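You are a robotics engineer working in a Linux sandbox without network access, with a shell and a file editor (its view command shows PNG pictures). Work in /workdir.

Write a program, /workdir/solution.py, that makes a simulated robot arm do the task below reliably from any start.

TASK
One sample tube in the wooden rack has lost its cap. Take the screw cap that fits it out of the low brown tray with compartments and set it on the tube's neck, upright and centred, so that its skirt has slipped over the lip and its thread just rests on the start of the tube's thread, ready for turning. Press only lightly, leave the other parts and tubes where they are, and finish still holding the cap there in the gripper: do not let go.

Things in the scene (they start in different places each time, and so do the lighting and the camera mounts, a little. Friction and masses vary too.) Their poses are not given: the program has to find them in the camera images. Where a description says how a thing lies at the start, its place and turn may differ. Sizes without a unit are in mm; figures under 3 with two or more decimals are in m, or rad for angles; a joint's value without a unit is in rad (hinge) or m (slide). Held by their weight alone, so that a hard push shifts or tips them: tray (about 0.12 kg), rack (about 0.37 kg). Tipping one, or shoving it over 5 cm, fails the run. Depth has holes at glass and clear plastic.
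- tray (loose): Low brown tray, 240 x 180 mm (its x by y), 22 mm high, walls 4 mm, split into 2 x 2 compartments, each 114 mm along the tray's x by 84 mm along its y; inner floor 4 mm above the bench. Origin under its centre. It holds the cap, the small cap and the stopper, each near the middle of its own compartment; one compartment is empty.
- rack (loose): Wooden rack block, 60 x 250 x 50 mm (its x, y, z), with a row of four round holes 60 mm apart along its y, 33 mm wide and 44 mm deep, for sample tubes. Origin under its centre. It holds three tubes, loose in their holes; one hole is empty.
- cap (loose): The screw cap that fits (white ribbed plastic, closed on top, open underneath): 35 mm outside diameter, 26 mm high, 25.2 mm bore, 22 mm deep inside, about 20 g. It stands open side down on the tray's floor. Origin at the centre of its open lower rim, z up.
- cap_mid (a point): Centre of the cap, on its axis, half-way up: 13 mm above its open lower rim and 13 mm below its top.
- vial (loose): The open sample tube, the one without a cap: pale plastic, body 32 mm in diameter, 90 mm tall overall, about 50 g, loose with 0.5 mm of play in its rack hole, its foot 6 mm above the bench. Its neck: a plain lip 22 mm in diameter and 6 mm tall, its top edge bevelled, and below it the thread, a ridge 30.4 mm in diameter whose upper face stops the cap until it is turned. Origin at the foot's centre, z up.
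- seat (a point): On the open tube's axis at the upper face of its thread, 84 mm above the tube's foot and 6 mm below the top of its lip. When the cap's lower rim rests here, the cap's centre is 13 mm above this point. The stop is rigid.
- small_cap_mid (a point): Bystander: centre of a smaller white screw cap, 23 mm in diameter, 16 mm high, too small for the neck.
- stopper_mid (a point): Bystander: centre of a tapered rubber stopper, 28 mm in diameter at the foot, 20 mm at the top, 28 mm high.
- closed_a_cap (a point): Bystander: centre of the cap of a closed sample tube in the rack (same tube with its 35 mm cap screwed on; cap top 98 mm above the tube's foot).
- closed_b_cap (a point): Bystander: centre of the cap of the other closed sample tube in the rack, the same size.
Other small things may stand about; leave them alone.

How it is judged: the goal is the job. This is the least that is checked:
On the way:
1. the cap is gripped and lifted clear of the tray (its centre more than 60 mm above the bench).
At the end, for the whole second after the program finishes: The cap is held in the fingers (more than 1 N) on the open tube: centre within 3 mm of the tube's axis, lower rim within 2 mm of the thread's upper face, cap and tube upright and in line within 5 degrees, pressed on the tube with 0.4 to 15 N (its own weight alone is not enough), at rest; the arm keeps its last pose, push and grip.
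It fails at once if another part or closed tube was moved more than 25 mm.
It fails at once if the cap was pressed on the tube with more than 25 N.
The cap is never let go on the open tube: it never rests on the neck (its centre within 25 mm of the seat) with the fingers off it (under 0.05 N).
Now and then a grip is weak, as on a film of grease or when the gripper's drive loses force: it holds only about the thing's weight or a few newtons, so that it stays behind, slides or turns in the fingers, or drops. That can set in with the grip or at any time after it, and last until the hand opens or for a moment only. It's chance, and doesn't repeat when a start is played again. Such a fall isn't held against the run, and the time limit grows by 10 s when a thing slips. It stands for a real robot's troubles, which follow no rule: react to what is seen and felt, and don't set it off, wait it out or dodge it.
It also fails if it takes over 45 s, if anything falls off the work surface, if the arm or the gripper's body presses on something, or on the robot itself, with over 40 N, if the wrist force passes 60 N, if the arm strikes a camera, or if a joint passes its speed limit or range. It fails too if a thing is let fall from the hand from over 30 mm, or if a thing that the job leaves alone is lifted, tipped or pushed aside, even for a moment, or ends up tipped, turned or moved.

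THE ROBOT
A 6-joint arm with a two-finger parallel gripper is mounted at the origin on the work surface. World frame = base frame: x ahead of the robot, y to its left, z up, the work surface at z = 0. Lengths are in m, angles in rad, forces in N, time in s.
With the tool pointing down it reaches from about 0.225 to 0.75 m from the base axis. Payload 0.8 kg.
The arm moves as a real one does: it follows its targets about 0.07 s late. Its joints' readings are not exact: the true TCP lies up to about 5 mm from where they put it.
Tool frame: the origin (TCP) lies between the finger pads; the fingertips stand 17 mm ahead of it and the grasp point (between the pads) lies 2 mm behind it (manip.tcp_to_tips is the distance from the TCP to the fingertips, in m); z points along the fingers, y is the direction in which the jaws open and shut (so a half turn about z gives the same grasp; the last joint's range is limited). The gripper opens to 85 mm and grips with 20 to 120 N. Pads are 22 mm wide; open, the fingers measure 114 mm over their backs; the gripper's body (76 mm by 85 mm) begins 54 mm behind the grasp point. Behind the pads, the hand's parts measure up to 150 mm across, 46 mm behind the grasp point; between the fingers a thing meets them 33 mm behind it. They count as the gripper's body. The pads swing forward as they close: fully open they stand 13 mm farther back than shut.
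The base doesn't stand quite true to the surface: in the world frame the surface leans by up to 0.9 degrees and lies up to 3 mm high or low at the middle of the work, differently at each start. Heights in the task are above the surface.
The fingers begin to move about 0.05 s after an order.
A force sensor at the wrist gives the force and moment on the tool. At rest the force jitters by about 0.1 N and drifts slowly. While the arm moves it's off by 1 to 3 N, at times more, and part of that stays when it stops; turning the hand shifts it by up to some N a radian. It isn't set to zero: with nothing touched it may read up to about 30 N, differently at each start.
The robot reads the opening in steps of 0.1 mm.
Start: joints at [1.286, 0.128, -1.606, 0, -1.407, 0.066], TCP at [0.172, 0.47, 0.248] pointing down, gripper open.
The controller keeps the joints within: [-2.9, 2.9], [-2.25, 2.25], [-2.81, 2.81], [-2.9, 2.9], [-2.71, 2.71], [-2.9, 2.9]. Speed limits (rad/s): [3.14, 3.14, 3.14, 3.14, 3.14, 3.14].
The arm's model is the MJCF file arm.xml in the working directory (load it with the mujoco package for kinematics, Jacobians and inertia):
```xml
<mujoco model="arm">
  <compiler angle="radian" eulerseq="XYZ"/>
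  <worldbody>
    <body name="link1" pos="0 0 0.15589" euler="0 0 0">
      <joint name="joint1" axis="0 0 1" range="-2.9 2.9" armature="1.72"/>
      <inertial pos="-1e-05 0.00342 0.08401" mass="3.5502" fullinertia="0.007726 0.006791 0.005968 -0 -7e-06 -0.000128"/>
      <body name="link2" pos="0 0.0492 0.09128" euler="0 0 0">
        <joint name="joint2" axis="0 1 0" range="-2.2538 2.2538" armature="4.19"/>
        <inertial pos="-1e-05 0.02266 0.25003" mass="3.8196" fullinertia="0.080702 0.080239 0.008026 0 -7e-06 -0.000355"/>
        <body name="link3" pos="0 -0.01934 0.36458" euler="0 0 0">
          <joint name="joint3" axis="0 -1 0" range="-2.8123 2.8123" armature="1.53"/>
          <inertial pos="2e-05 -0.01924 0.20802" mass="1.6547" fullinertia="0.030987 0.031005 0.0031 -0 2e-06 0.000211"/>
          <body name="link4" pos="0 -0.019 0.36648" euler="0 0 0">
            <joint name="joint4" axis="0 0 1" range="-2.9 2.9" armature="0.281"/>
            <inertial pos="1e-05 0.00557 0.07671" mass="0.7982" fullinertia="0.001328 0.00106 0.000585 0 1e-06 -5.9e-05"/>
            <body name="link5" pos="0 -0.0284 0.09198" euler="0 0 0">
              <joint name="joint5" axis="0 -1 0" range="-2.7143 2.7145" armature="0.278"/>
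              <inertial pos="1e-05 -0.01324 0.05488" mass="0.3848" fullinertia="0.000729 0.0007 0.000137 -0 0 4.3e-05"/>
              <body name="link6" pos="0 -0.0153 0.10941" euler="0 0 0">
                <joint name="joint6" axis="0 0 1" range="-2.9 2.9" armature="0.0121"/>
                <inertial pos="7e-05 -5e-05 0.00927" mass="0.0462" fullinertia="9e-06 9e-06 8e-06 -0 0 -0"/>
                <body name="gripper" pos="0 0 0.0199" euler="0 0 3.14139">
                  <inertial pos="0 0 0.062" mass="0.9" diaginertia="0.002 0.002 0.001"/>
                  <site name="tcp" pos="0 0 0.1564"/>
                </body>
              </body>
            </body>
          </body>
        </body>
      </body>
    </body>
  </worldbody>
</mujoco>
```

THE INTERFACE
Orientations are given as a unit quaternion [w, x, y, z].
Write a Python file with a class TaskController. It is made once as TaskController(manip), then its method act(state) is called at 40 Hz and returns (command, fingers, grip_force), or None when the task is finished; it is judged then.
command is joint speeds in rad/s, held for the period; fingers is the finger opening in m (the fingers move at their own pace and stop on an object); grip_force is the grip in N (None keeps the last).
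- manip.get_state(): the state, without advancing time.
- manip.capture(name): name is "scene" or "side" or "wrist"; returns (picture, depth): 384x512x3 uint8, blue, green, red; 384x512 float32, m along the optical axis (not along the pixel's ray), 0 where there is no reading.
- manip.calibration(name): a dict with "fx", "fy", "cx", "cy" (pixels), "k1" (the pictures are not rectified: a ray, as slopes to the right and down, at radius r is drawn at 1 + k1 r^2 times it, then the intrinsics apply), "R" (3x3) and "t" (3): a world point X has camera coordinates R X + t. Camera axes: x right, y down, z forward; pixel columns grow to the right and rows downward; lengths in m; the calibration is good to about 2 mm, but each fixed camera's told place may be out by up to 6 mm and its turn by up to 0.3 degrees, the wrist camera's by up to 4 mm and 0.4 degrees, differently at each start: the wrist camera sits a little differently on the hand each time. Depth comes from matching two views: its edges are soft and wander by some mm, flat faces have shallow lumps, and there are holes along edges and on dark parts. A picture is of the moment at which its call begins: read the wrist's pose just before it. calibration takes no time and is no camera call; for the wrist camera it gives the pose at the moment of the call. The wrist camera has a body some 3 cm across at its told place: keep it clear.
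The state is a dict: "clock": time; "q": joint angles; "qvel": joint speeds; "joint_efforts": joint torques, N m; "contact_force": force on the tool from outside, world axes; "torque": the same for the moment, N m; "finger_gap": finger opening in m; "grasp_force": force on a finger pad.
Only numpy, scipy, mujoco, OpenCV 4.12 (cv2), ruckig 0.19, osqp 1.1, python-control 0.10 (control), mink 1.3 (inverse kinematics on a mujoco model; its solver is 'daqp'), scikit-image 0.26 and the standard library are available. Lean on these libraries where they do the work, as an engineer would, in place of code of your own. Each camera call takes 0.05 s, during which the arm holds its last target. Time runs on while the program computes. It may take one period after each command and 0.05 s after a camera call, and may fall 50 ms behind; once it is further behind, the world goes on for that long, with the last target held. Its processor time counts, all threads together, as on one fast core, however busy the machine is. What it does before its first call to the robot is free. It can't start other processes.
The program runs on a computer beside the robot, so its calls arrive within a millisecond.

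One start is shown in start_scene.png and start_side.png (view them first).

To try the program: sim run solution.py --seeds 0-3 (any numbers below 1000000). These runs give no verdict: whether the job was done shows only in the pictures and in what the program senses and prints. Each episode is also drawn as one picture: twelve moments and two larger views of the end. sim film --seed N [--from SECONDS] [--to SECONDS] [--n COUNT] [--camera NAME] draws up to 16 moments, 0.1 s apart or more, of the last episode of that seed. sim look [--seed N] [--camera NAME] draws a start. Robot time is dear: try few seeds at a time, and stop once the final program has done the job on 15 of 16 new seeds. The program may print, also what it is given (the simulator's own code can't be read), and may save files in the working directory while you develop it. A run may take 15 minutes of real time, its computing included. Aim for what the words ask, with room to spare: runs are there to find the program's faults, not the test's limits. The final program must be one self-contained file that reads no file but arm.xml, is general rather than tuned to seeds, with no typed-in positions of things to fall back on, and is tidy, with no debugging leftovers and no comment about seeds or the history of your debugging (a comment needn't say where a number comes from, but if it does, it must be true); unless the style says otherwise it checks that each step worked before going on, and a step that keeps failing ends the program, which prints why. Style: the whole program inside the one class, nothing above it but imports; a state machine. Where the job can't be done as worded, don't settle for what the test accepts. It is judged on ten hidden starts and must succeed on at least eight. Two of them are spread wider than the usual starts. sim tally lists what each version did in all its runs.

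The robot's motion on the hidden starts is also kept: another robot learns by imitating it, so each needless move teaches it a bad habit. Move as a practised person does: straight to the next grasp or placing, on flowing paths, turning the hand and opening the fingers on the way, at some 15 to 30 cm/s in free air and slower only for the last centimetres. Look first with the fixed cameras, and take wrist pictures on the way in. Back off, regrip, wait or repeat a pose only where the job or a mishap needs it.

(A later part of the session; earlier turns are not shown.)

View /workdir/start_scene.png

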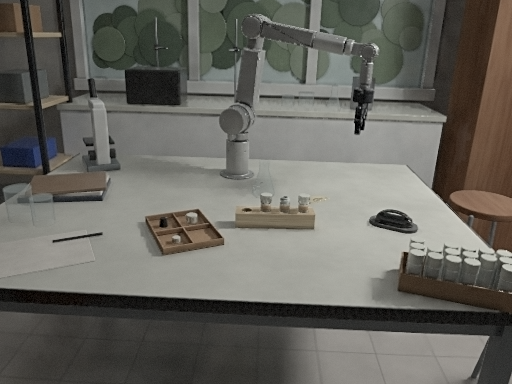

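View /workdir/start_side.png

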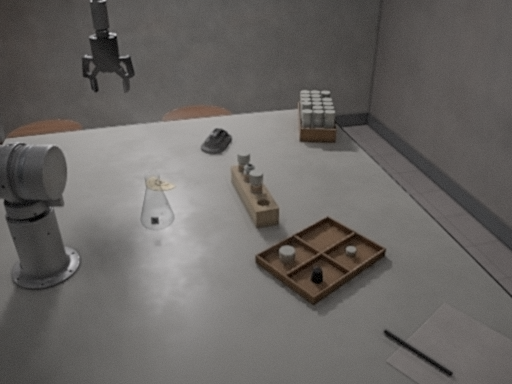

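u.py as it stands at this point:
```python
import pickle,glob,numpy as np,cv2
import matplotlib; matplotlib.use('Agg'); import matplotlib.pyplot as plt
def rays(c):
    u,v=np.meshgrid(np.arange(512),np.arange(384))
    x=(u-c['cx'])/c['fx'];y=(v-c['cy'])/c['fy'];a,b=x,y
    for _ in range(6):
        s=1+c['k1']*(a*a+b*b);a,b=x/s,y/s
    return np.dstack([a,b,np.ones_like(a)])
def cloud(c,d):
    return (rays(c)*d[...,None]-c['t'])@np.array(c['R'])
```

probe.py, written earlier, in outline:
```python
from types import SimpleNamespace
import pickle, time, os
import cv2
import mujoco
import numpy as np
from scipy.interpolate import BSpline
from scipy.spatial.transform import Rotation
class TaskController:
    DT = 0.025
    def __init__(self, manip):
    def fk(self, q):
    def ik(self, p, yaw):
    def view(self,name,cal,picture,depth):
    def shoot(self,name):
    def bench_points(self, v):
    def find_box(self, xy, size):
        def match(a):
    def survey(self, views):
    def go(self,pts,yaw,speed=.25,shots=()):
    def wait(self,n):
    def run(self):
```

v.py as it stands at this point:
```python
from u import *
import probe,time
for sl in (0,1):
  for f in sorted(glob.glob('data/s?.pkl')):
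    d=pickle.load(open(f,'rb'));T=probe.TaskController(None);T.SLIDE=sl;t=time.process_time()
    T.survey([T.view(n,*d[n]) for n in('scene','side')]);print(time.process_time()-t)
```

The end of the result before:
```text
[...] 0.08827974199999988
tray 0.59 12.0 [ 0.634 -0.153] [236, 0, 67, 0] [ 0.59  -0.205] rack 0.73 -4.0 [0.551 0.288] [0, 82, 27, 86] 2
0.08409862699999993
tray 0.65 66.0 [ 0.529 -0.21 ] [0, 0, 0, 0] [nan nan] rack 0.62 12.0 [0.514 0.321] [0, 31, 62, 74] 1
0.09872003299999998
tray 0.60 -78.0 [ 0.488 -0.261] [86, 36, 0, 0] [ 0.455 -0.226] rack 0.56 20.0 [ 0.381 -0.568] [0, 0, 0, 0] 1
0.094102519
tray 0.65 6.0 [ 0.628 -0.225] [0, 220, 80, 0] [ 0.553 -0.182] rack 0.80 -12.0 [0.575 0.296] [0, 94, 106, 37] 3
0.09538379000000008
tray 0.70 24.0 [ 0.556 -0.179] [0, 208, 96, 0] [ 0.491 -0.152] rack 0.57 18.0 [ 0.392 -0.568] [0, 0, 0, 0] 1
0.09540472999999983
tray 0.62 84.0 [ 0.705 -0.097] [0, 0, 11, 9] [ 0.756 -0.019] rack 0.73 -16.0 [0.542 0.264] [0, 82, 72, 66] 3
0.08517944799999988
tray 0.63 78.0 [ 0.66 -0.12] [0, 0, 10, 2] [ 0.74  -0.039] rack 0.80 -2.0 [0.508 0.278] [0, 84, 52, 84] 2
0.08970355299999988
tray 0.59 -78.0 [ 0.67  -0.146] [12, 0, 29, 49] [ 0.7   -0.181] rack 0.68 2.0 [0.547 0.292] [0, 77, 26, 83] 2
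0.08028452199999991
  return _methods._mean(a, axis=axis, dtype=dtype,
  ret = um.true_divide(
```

```bash
cd /workdir; cat > v.py <<'E'
from u import *
import probe,time
fig,ax=plt.subplots(2,7,figsize=(24,12))
for j,f in enumerate(sorted(glob.glob('data/s?.pkl'))):
    d=pickle.load(open(f,'rb'));T=probe.TaskController(None)
    for n,col in(('scene','r'),('side','b')):
        P=T.bench_points(T.view(n,*d[n]));h=P[:,2]
        k=(P[:,3]>.07)&(h<.03);ax[0,j].plot(P[k,0],P[k,1],col+',')
        k=(P[:,3]>.07)&(h>.03)&(h<.075);ax[1,j].plot(P[k,0],P[k,1],col+',')
for a in ax.flat:a.set_aspect(1);a.set_xlim(.1,.9);a.set_ylim(-.8,.7)
plt.tight_layout();plt.savefig('pics/a.png',dpi=85)
E
OMP_NUM_THREADS=1 python3 v.py
```

View /workdir/pics/a.png

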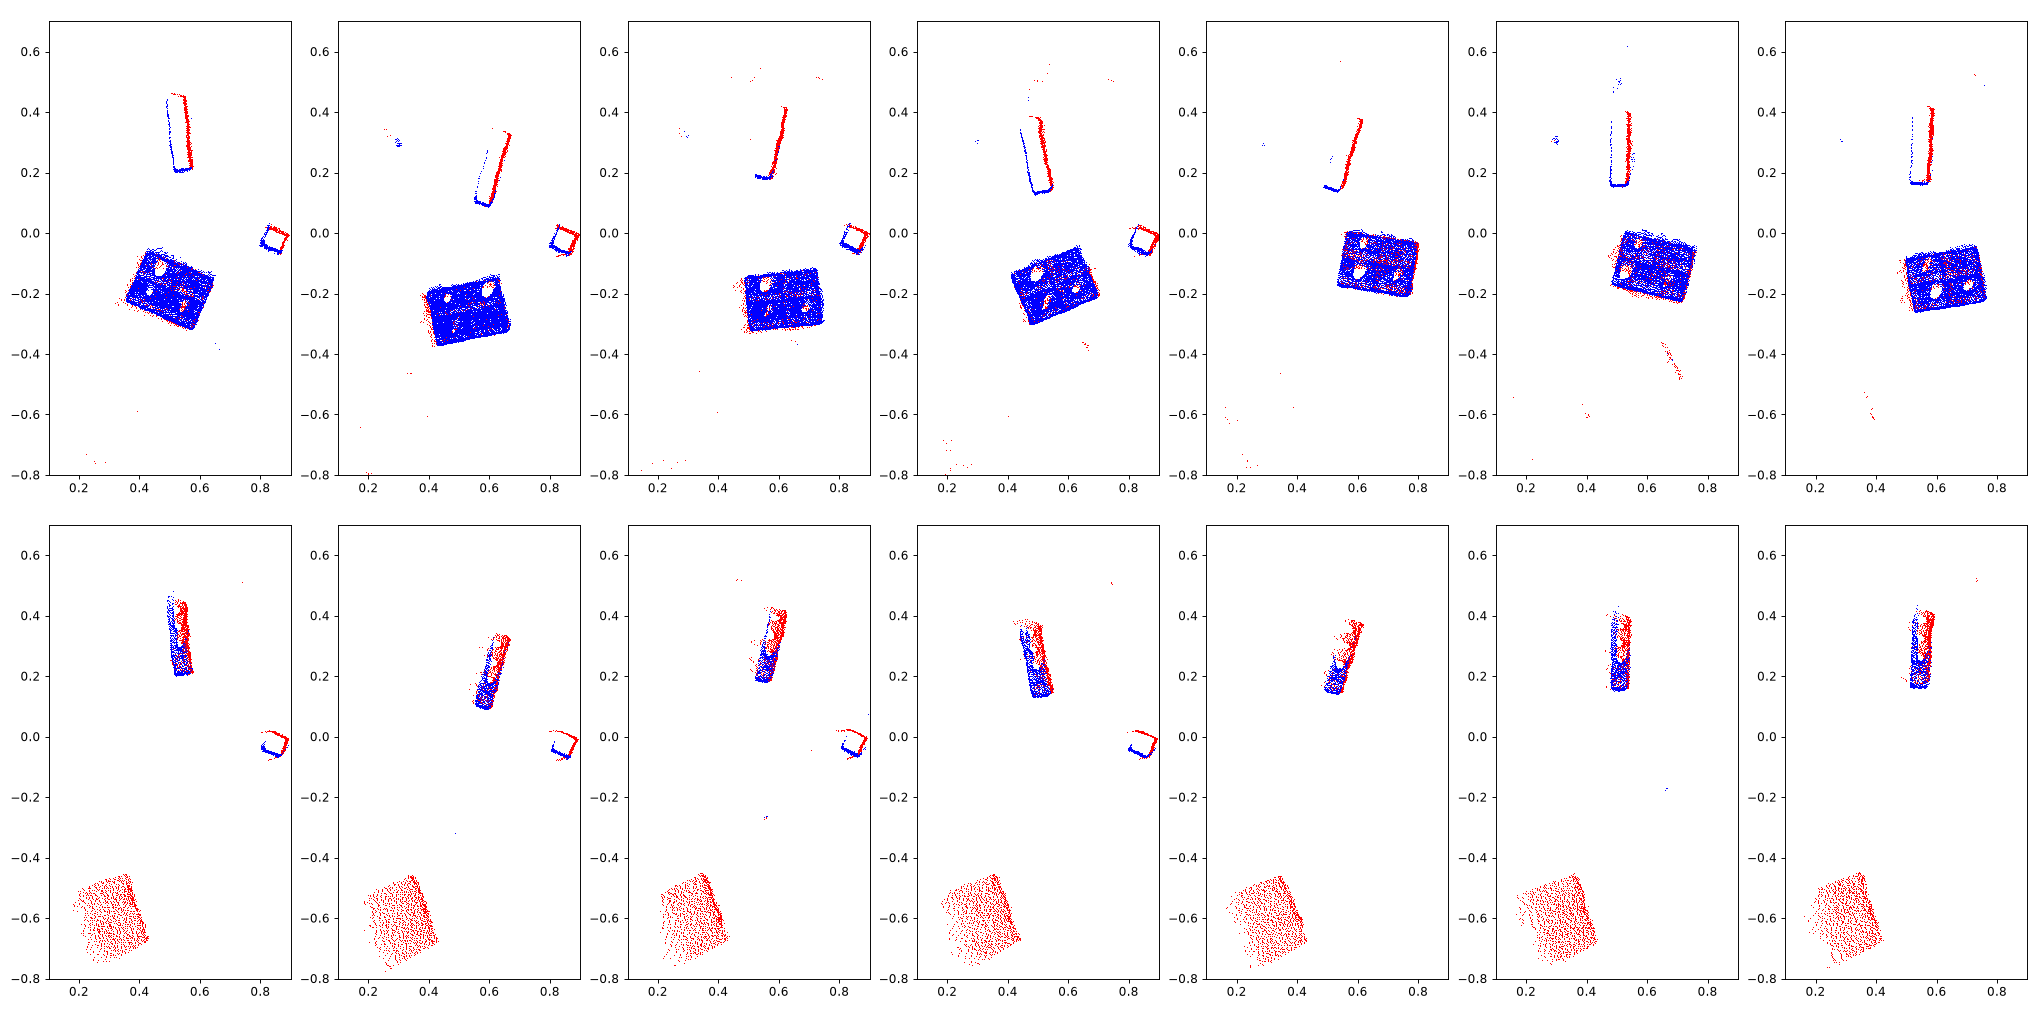

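```bash
cd /workdir; sed -i 's/(.24,.18))/(.256,.196))/; s/(.06,.25))/(.068,.258))/' probe.py; cat > v.py <<'E'
from u import *
import probe,time
for f in sorted(glob.glob('data/s?.pkl')):
    d=pickle.load(open(f,'rb'));T=probe.TaskController(None)
    T.survey([T.view(n,*d[n]) for n in('scene','side')]);T.survey([T.view(n,*d[n+'2']) for n in('scene','side')])
E
OMP_NUM_THREADS=1 python3 v.py; sim run probe.py --seeds 0-2
```

```text
tray 0.76 -24.0 [ 0.498 -0.19 ] [109, 228, 0, 0] [ 0.466 -0.131] rack 0.89 6.0 [0.531 0.324] [0, 38, 79, 85] 1
tray 0.78 -24.0 [ 0.5   -0.185] [98, 209, 0, 0] [ 0.464 -0.135] rack 0.88 6.0 [0.534 0.324] [0, 36, 78, 86] 1
tray 0.81 12.0 [ 0.519 -0.261] [0, 81, 0, 251] [ 0.588 -0.2  ] rack 0.83 -16.0 [0.61  0.216] [0, 43, 129, 110] 1
tray 0.80 12.0 [ 0.526 -0.256] [0, 71, 0, 254] [ 0.588 -0.2  ] rack 0.83 -16.0 [0.612 0.215] [0, 48, 115, 91] 1
tray 0.82 6.0 [ 0.61  -0.228] [0, 215, 80, 0] [ 0.55  -0.183] rack 0.75 -14.0 [0.57  0.294] [0, 94, 106, 38] 3
tray 0.83 6.0 [ 0.611 -0.222] [0, 211, 98, 0] [ 0.549 -0.183] rack 0.82 -14.0 [0.572 0.301] [0, 95, 88, 48] 3
tray 0.89 22.0 [ 0.553 -0.173] [0, 211, 96, 0] [ 0.491 -0.147] rack 0.82 10.0 [0.489 0.252] [0, 84, 82, 34] 3
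tray 0.90 22.0 [ 0.556 -0.171] [0, 231, 87, 0] [ 0.491 -0.147] rack 0.79 12.0 [0.491 0.249] [0, 75, 68, 29] 3
tray 0.91 -8.0 [ 0.668 -0.102] [226, 46, 1, 0] [ 0.603 -0.137] rack 0.77 -18.0 [0.554 0.265] [0, 91, 73, 68] 3
tray 0.89 -8.0 [ 0.666 -0.105] [226, 32, 2, 0] [ 0.602 -0.137] rack 0.75 -18.0 [0.548 0.261] [0, 101, 91, 48] 3
tray 0.78 -14.0 [ 0.618 -0.11 ] [208, 61, 0, 0] [ 0.527 -0.141] rack 0.85 -2.0 [0.513 0.275] [0, 83, 52, 85] 2
tray 0.83 -12.0 [ 0.618 -0.111] [189, 70, 0, 0] [ 0.525 -0.142] rack 0.88 0.0 [0.51  0.274] [0, 77, 48, 88] 2
tray 0.83 10.0 [ 0.622 -0.153] [228, 0, 67, 0] [ 0.589 -0.206] rack 0.82 -4.0 [0.551 0.288] [0, 82, 27, 86] 2
tray 0.80 10.0 [ 0.624 -0.156] [212, 0, 84, 0] [ 0.588 -0.207] rack 0.87 -4.0 [0.548 0.287] [0, 94, 43, 78] 2
seed 0: ran (11.58 s, 0.06 s of it while the program computed)
  peaks (forces smoothed over 0.04 s; joint_speed as a share of its limit): {'wrist_N': 3.54, 'joint_speed': 0.18}
  printed:
    tray 0.76 -24.0 [ 0.498 -0.19 ] [111, 229, 0, 0] [ 0.466 -0.132] rack 0.89 6.0 [0.531 0.324] [0, 38, 79, 85] 1
    cap [ 0.46500079 -0.13868639] 0.03121723998584977 17.752399444580078
    data/p_7504.pkl
seed 1: ran (11.81 s, 0.06 s of it while the program computed)
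  peaks (forces smoothed over 0.04 s; joint_speed as a share of its limit): {'wrist_N': 2.78, 'joint_speed': 0.28}
  printed:
    tray 0.82 12.0 [ 0.519 -0.261] [0, 77, 0, 251] [ 0.588 -0.2  ] rack 0.83 -16.0 [0.604 0.21 ] [0, 43, 131, 111] 1
    cap [ 0.585224   -0.19858075] 0.02910205765750301 17.412952423095703
    data/p_2273.pkl
seed 2: ran (12.57 s, 0.07 s of it while the program computed)
  peaks (forces smoothed over 0.04 s; joint_speed as a share of its limit): {'wrist_N': 3.12, 'joint_speed': 0.22}
  printed:
    tray 0.82 6.0 [ 0.61  -0.228] [0, 215, 81, 0] [ 0.55  -0.182] rack 0.76 -14.0 [0.57  0.294] [0, 94, 106, 38] 3
    cap [ 0.54896625 -0.18759195] 0.025911508572633808 17.402801513671875
    data/p_558.pkl
seed 0 drawn, picture: /workdir/pics/film_11_0.png
seed 1 drawn, picture: /workdir/pics/film_11_1.png
seed 2 drawn, picture: /workdir/pics/film_11_2.png
3 run
```

```bash
cd /workdir; cat > v.py <<'E'
from u import *
log,pics=pickle.load(open('data/p_558.pkl','rb'))
W=[p for p in pics if p[0]=='wrist'];print(len(W))
ims=[p[4] for p in W];ims+=[ims[0]*0]*(16-len(ims))
cv2.imwrite('pics/a.png',np.vstack([np.hstack(ims[i:i+4]) for i in range(0,16,4)]))
t=np.array([l[1]['clock'] for l in log]);pc=np.array([l[3] for l in log]);pm=np.array([l[4] for l in log]);F=np.array([l[1]['contact_force'] for l in log])
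fig,ax=plt.subplots(5,1,figsize=(18,14),sharex=True)
ax[0].plot(t[1:],np.linalg.norm(np.diff(pm,axis=0),axis=1)/np.diff(t),'.-');ax[1].plot(t,(pm-pc)*1000);ax[1].set_ylim(-2,2);ax[2].plot(t,F-F[0]);ax[3].plot(t,[l[1]['finger_gap'] for l in log]);ax[4].plot(t,[l[1]['grasp_force'] for l in log])
for a in ax:a.grid()
plt.tight_layout();plt.savefig('pics/b.png',dpi=90)
E
python3 v.py
```

View /workdir/pics/a.png

View /workdir/pics/b.png

```text
15
```

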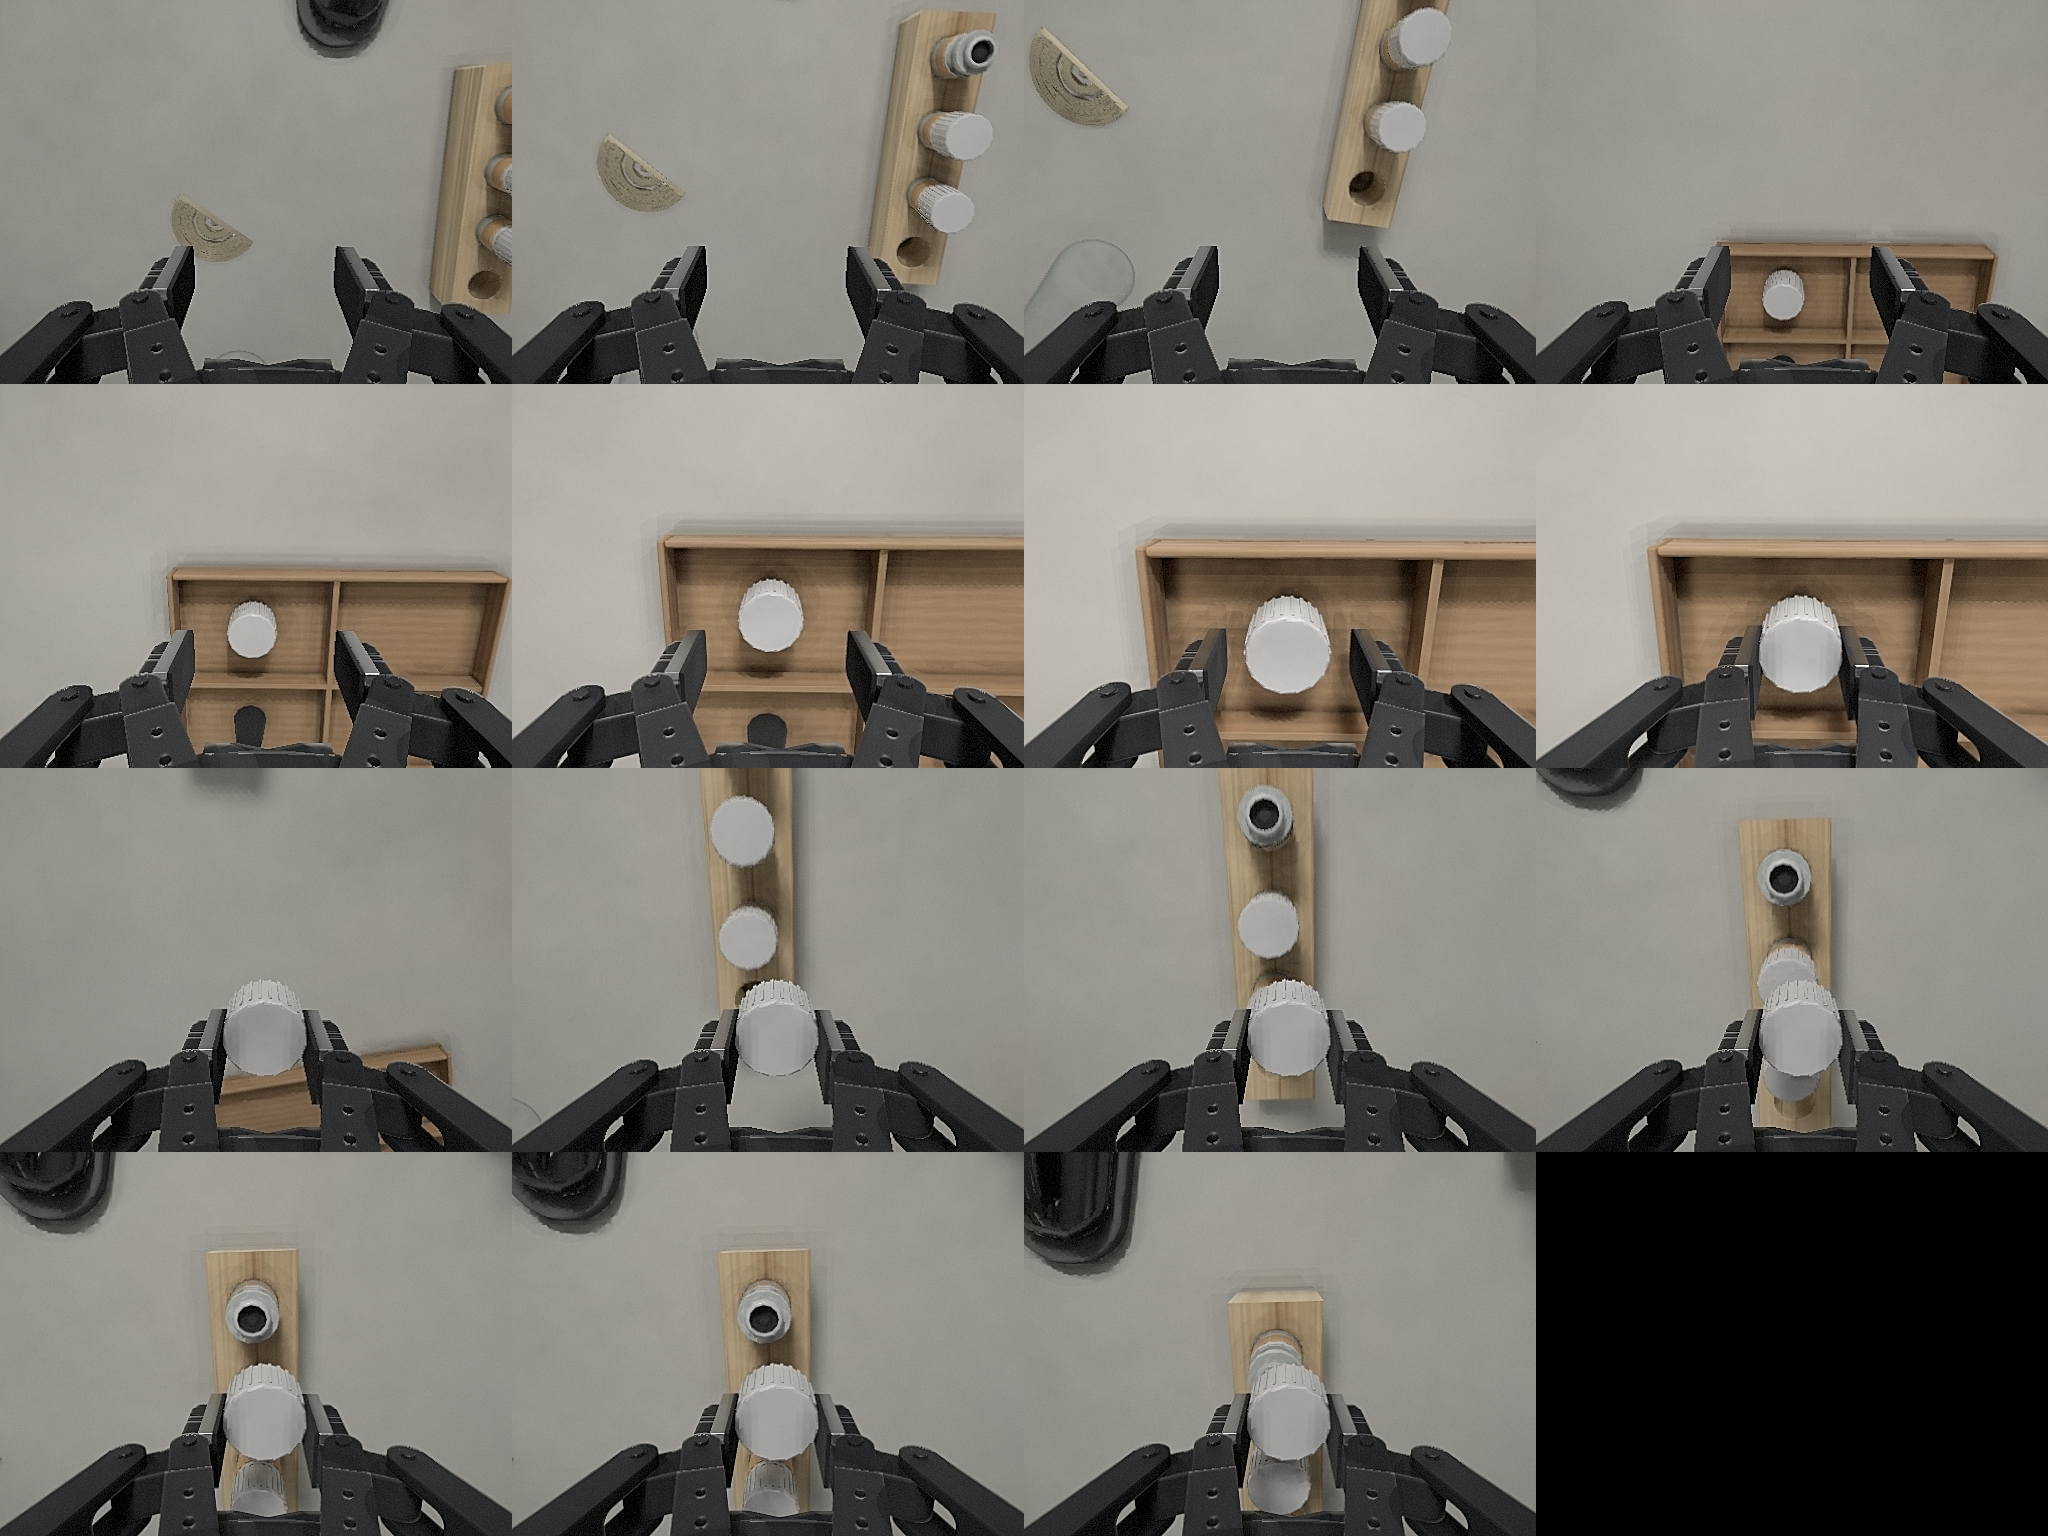

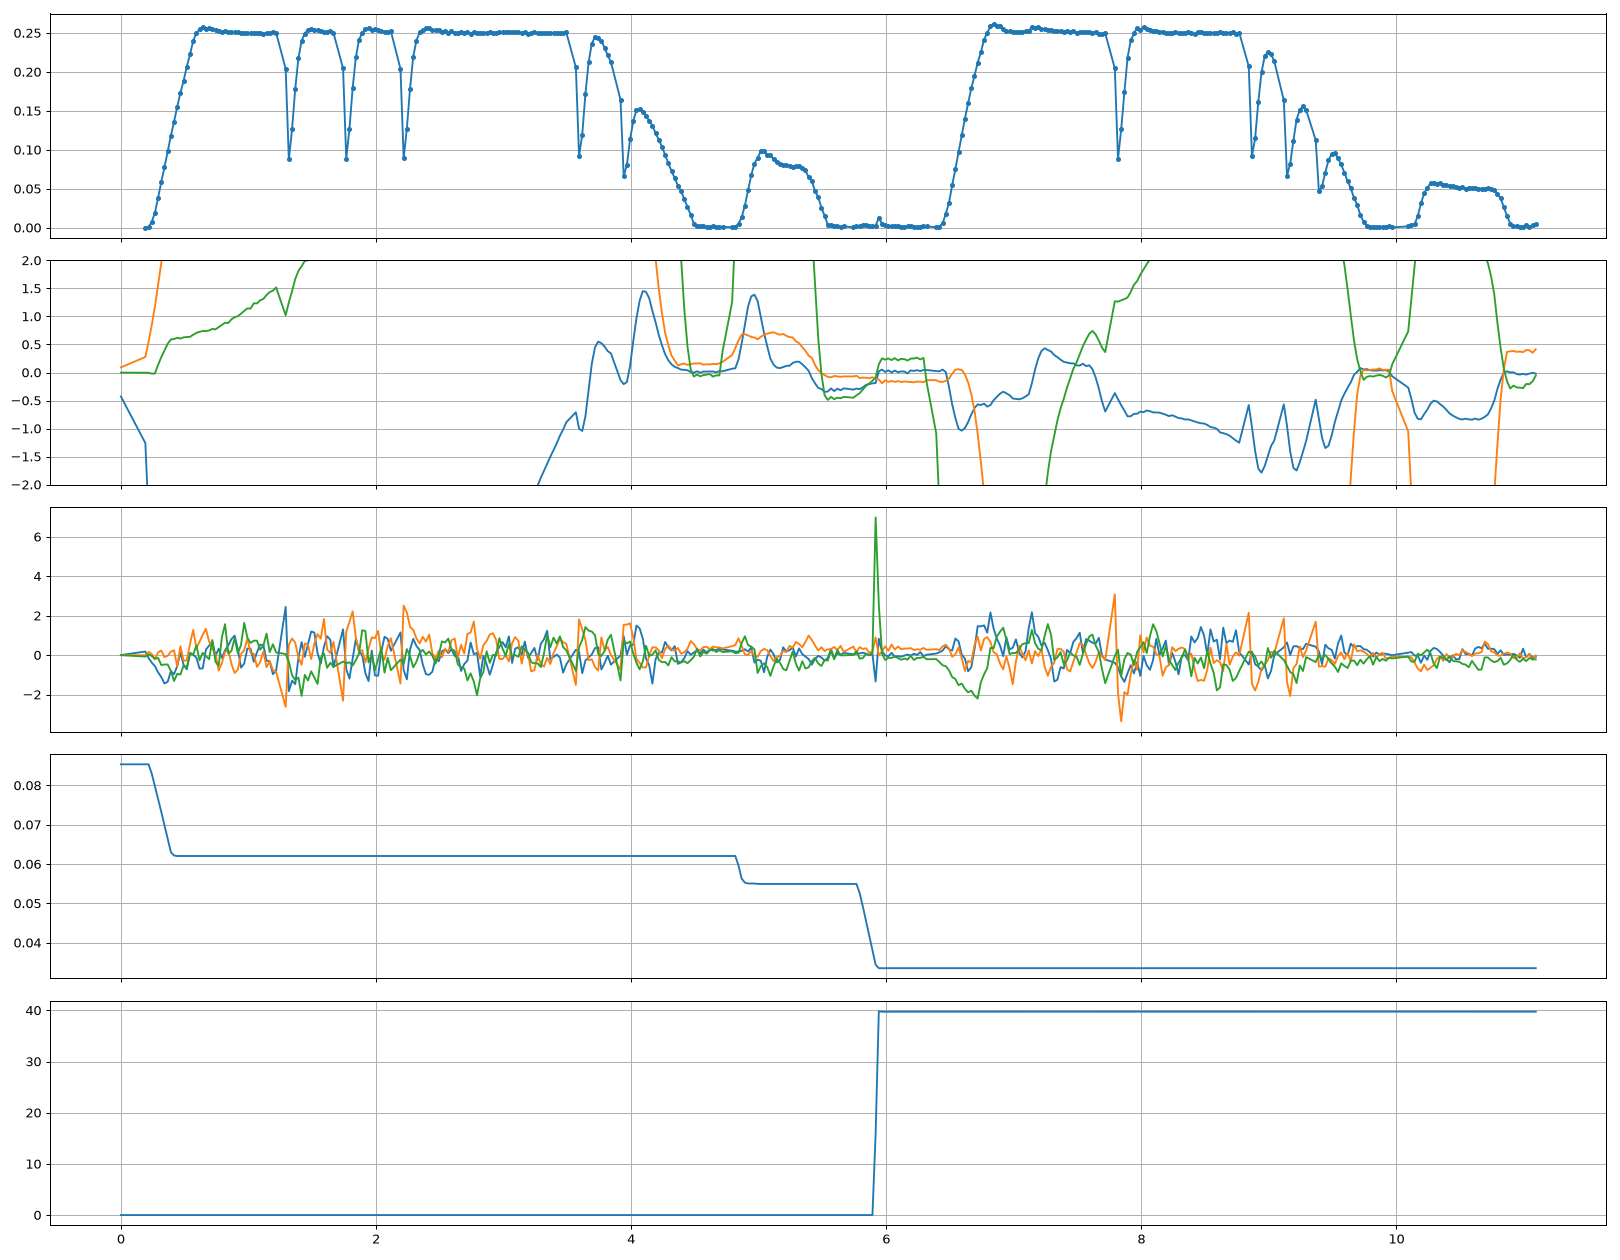

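```bash
cd /workdir; cat > v.py <<'E'
from u import *
import probe
T=probe.TaskController(None)
fig,ax=plt.subplots(3,6,figsize=(24,13))
for j,f in enumerate(['7504','2273','558']):
    log,pics=pickle.load(open(f'data/p_{f}.pkl','rb'))
    W=[p for p in pics if p[0]=='wrist']
    _,_,st,c,im,d=W[12];P=cloud(c,d);p,R=T.fk(st['q']);Q=(P-p)@R*1000;Q[d==0]=np.nan;P[d==0]=np.nan
    s=np.s_[195:325,195:325]
    ax[j,0].imshow(im[s][...,::-1]);z0=np.nanmedian(Q[255:275,250:270,2]);ax[j,1].imshow(Q[s][...,2],vmin=z0-2,vmax=z0+2,cmap='turbo')
    q=Q[s].reshape(-1,3);k=abs(q[:,1])<8;ax[j,2].plot(q[k,0],-q[k,2],'.',ms=2);ax[j,2].set_xlim(-30,30);ax[j,2].set_ylim(-40,10);ax[j,2].grid()
    s=np.s_[110:215,200:305];ax[j,3].imshow(im[s][...,::-1]);ax[j,4].imshow(P[s][...,2],vmin=.075,vmax=.1,cmap='turbo')
    q=P[s].reshape(-1,3)*1000;ax[j,5].plot(q[:,0],q[:,2],'.',ms=1);ax[j,5].grid()
    for _,tag,st,c,im,d in W:
        P=cloud(c,d);p,R=T.fk(st['q']);Q=(P-p)@R*1000
        x=im.astype(float);w=(x[...,2]-x[...,0])/(x[...,2]+x[...,0]+10)
        k=(d>0)&(abs(P[...,2])<.01)&(w<.06);B=P[k];A=np.c_[B[:,:2]-[.55,0],np.ones(len(B))];pl=np.linalg.lstsq(A,B[:,2],rcond=None)[0]
        k=(d>0)&(np.hypot(Q[...,0],Q[...,1])<11)&(abs(Q[...,2])<6);o=''
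        if k.sum()>100:
            B=Q[k];pc=np.linalg.lstsq(np.c_[B[:,:2],np.ones(len(B))],B[:,2],rcond=None)[0];o=(np.degrees(pc[:2]).round(2),pc[2].round(2))
        print(tag,p.round(3),np.degrees(pl[:2]).round(2),(1000*(pl@np.r_[p[:2]-[.55,0],1])).round(1),o)
plt.tight_layout();plt.savefig('pics/a.png',dpi=85)
E
python3 v.py
```

View /workdir/pics/a.png

```text
reach [0.263 0.414 0.248] [-0.26  0.49] 5.2 
reach [0.336 0.347 0.244] [-0.25  0.46] 4.6 
reach [0.393 0.266 0.236] [-0.26  0.44] 3.9 
reach [ 0.472 -0.043  0.164] [-0.32  0.36] 1.6 
reach [ 0.47  -0.103  0.126] [-0.34  0.34] 1.3 
reach [ 0.466 -0.131  0.07 ] [-0.34  0.34] 1.2 
down [ 0.465 -0.139  0.03 ] [-0.35  0.3 ] 1.4 (array([-0.36,  0.5 ]), np.float64(-1.68))
close [ 0.465 -0.139  0.03 ] [-0.34  0.33] 1.3 (array([-0.45,  0.79]), np.float64(-0.98))
carry [ 0.477 -0.093  0.162] [-0.33  0.31] 1.2 (array([-0.4 ,  0.81]), np.float64(-0.98))
carry [0.529 0.15  0.176] [-0.24  0.23] 3.1 (array([-0.46,  0.72]), np.float64(-0.97))
carry [0.536 0.202 0.17 ] [-0.24  0.24] 3.6 (array([-0.2 ,  0.38]), np.float64(-1.01))
carry [0.538 0.235 0.164] [-0.23  0.24] 3.8 (array([-0.47,  0.72]), np.float64(-0.94))
carry [0.537 0.265 0.155] [-0.23  0.25] 4.1 (array([-0.48,  0.8 ]), np.float64(-0.92))
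carry [0.537 0.265 0.155] [-0.23  0.25] 4.1 (array([-0.41,  0.56]), np.float64(-0.94))
over [0.534 0.295 0.14 ] [-0.23  0.25] 4.4 (array([-0.21,  0.57]), np.float64(-0.96))
reach [0.332 0.339 0.246] [-0.73 -0.19] 1.0 
reach [0.398 0.264 0.241] [-0.71 -0.25] 0.2 
reach [0.457 0.184 0.234] [-0.71 -0.28] -0.4 
reach [ 0.578 -0.112  0.166] [-0.73 -0.38] -1.5 
reach [ 0.587 -0.172  0.128] [-0.75 -0.41] -1.4 
reach [ 0.588 -0.199  0.07 ] [-0.76 -0.44] -1.2 
down [ 0.585 -0.199  0.028] [-0.74 -0.44] -1.0 (array([0.18, 0.74]), np.float64(-1.41))
close [ 0.585 -0.199  0.028] [-0.75 -0.43] -1.0 (array([0.  , 0.46]), np.float64(-0.95))
carry [ 0.585 -0.193  0.123] [-0.77 -0.39] -1.4 (array([0.09, 0.51]), np.float64(-0.99))
carry [0.575 0.036 0.178] [-0.79 -0.3 ] -1.7 (array([0.56, 0.47]), np.float64(-0.96))
carry [0.578 0.093 0.171] [-0.78 -0.29] -1.7 (array([0.25, 0.54]), np.float64(-0.96))
carry [0.582 0.126 0.164] [-0.78 -0.28] -1.8 (array([0.44, 0.66]), np.float64(-0.93))
carry [0.587 0.153 0.155] [-0.77 -0.28] -1.9 (array([0.43, 0.38]), np.float64(-0.94))
carry [0.587 0.153 0.155] [-0.77 -0.29] -1.8 (array([0.59, 0.87]), np.float64(-0.92))
over [0.595 0.182 0.14 ] [-0.77 -0.28] -1.9 (array([0.24, 0.9 ]), np.float64(-0.96))
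reach [0.357 0.382 0.244] [0.42 0.48] 1.3 
reach [0.425 0.31  0.239] [0.43 0.47] 0.8 
reach [0.477 0.225 0.228] [0.42 0.45] -0.0 
reach [ 0.55  -0.087  0.156] [0.37 0.41] -3.1 
reach [ 0.551 -0.149  0.122] [0.4  0.32] -3.6 
reach [ 0.55  -0.182  0.07 ] [0.45 0.18] -3.8 
down [ 0.549 -0.188  0.024] [0.42 0.23] -3.9 (array([-0.36, -0.15]), np.float64(-1.35))
close [ 0.549 -0.188  0.025] [0.42 0.27] -4.0 (array([-0.38, -0.07]), np.float64(-0.7))
carry [ 0.556 -0.009  0.177] [0.37 0.41] -2.3 (array([-0.48, -0.12]), np.float64(-0.74))
carry [0.571 0.24  0.176] [0.39 0.42] 0.3 (array([-0.54, -0.1 ]), np.float64(-0.73))
carry [0.576 0.291 0.17 ] [0.4  0.42] 0.9 (array([-0.4, -0.4]), np.float64(-0.74))
carry [0.58  0.324 0.164] [0.4  0.44] 1.2 (array([-0.34, -0.22]), np.float64(-0.64))
carry [0.585 0.353 0.155] [0.4  0.46] 1.5 (array([-0.92, -0.21]), np.float64(-0.73))
carry [0.585 0.353 0.155] [0.4  0.45] 1.5 (array([-0.9 ,  0.12]), np.float64(-0.71))
over [0.592 0.382 0.14 ] [0.4  0.46] 1.8 (array([-0.67, -0.19]), np.float64(-0.68))
```

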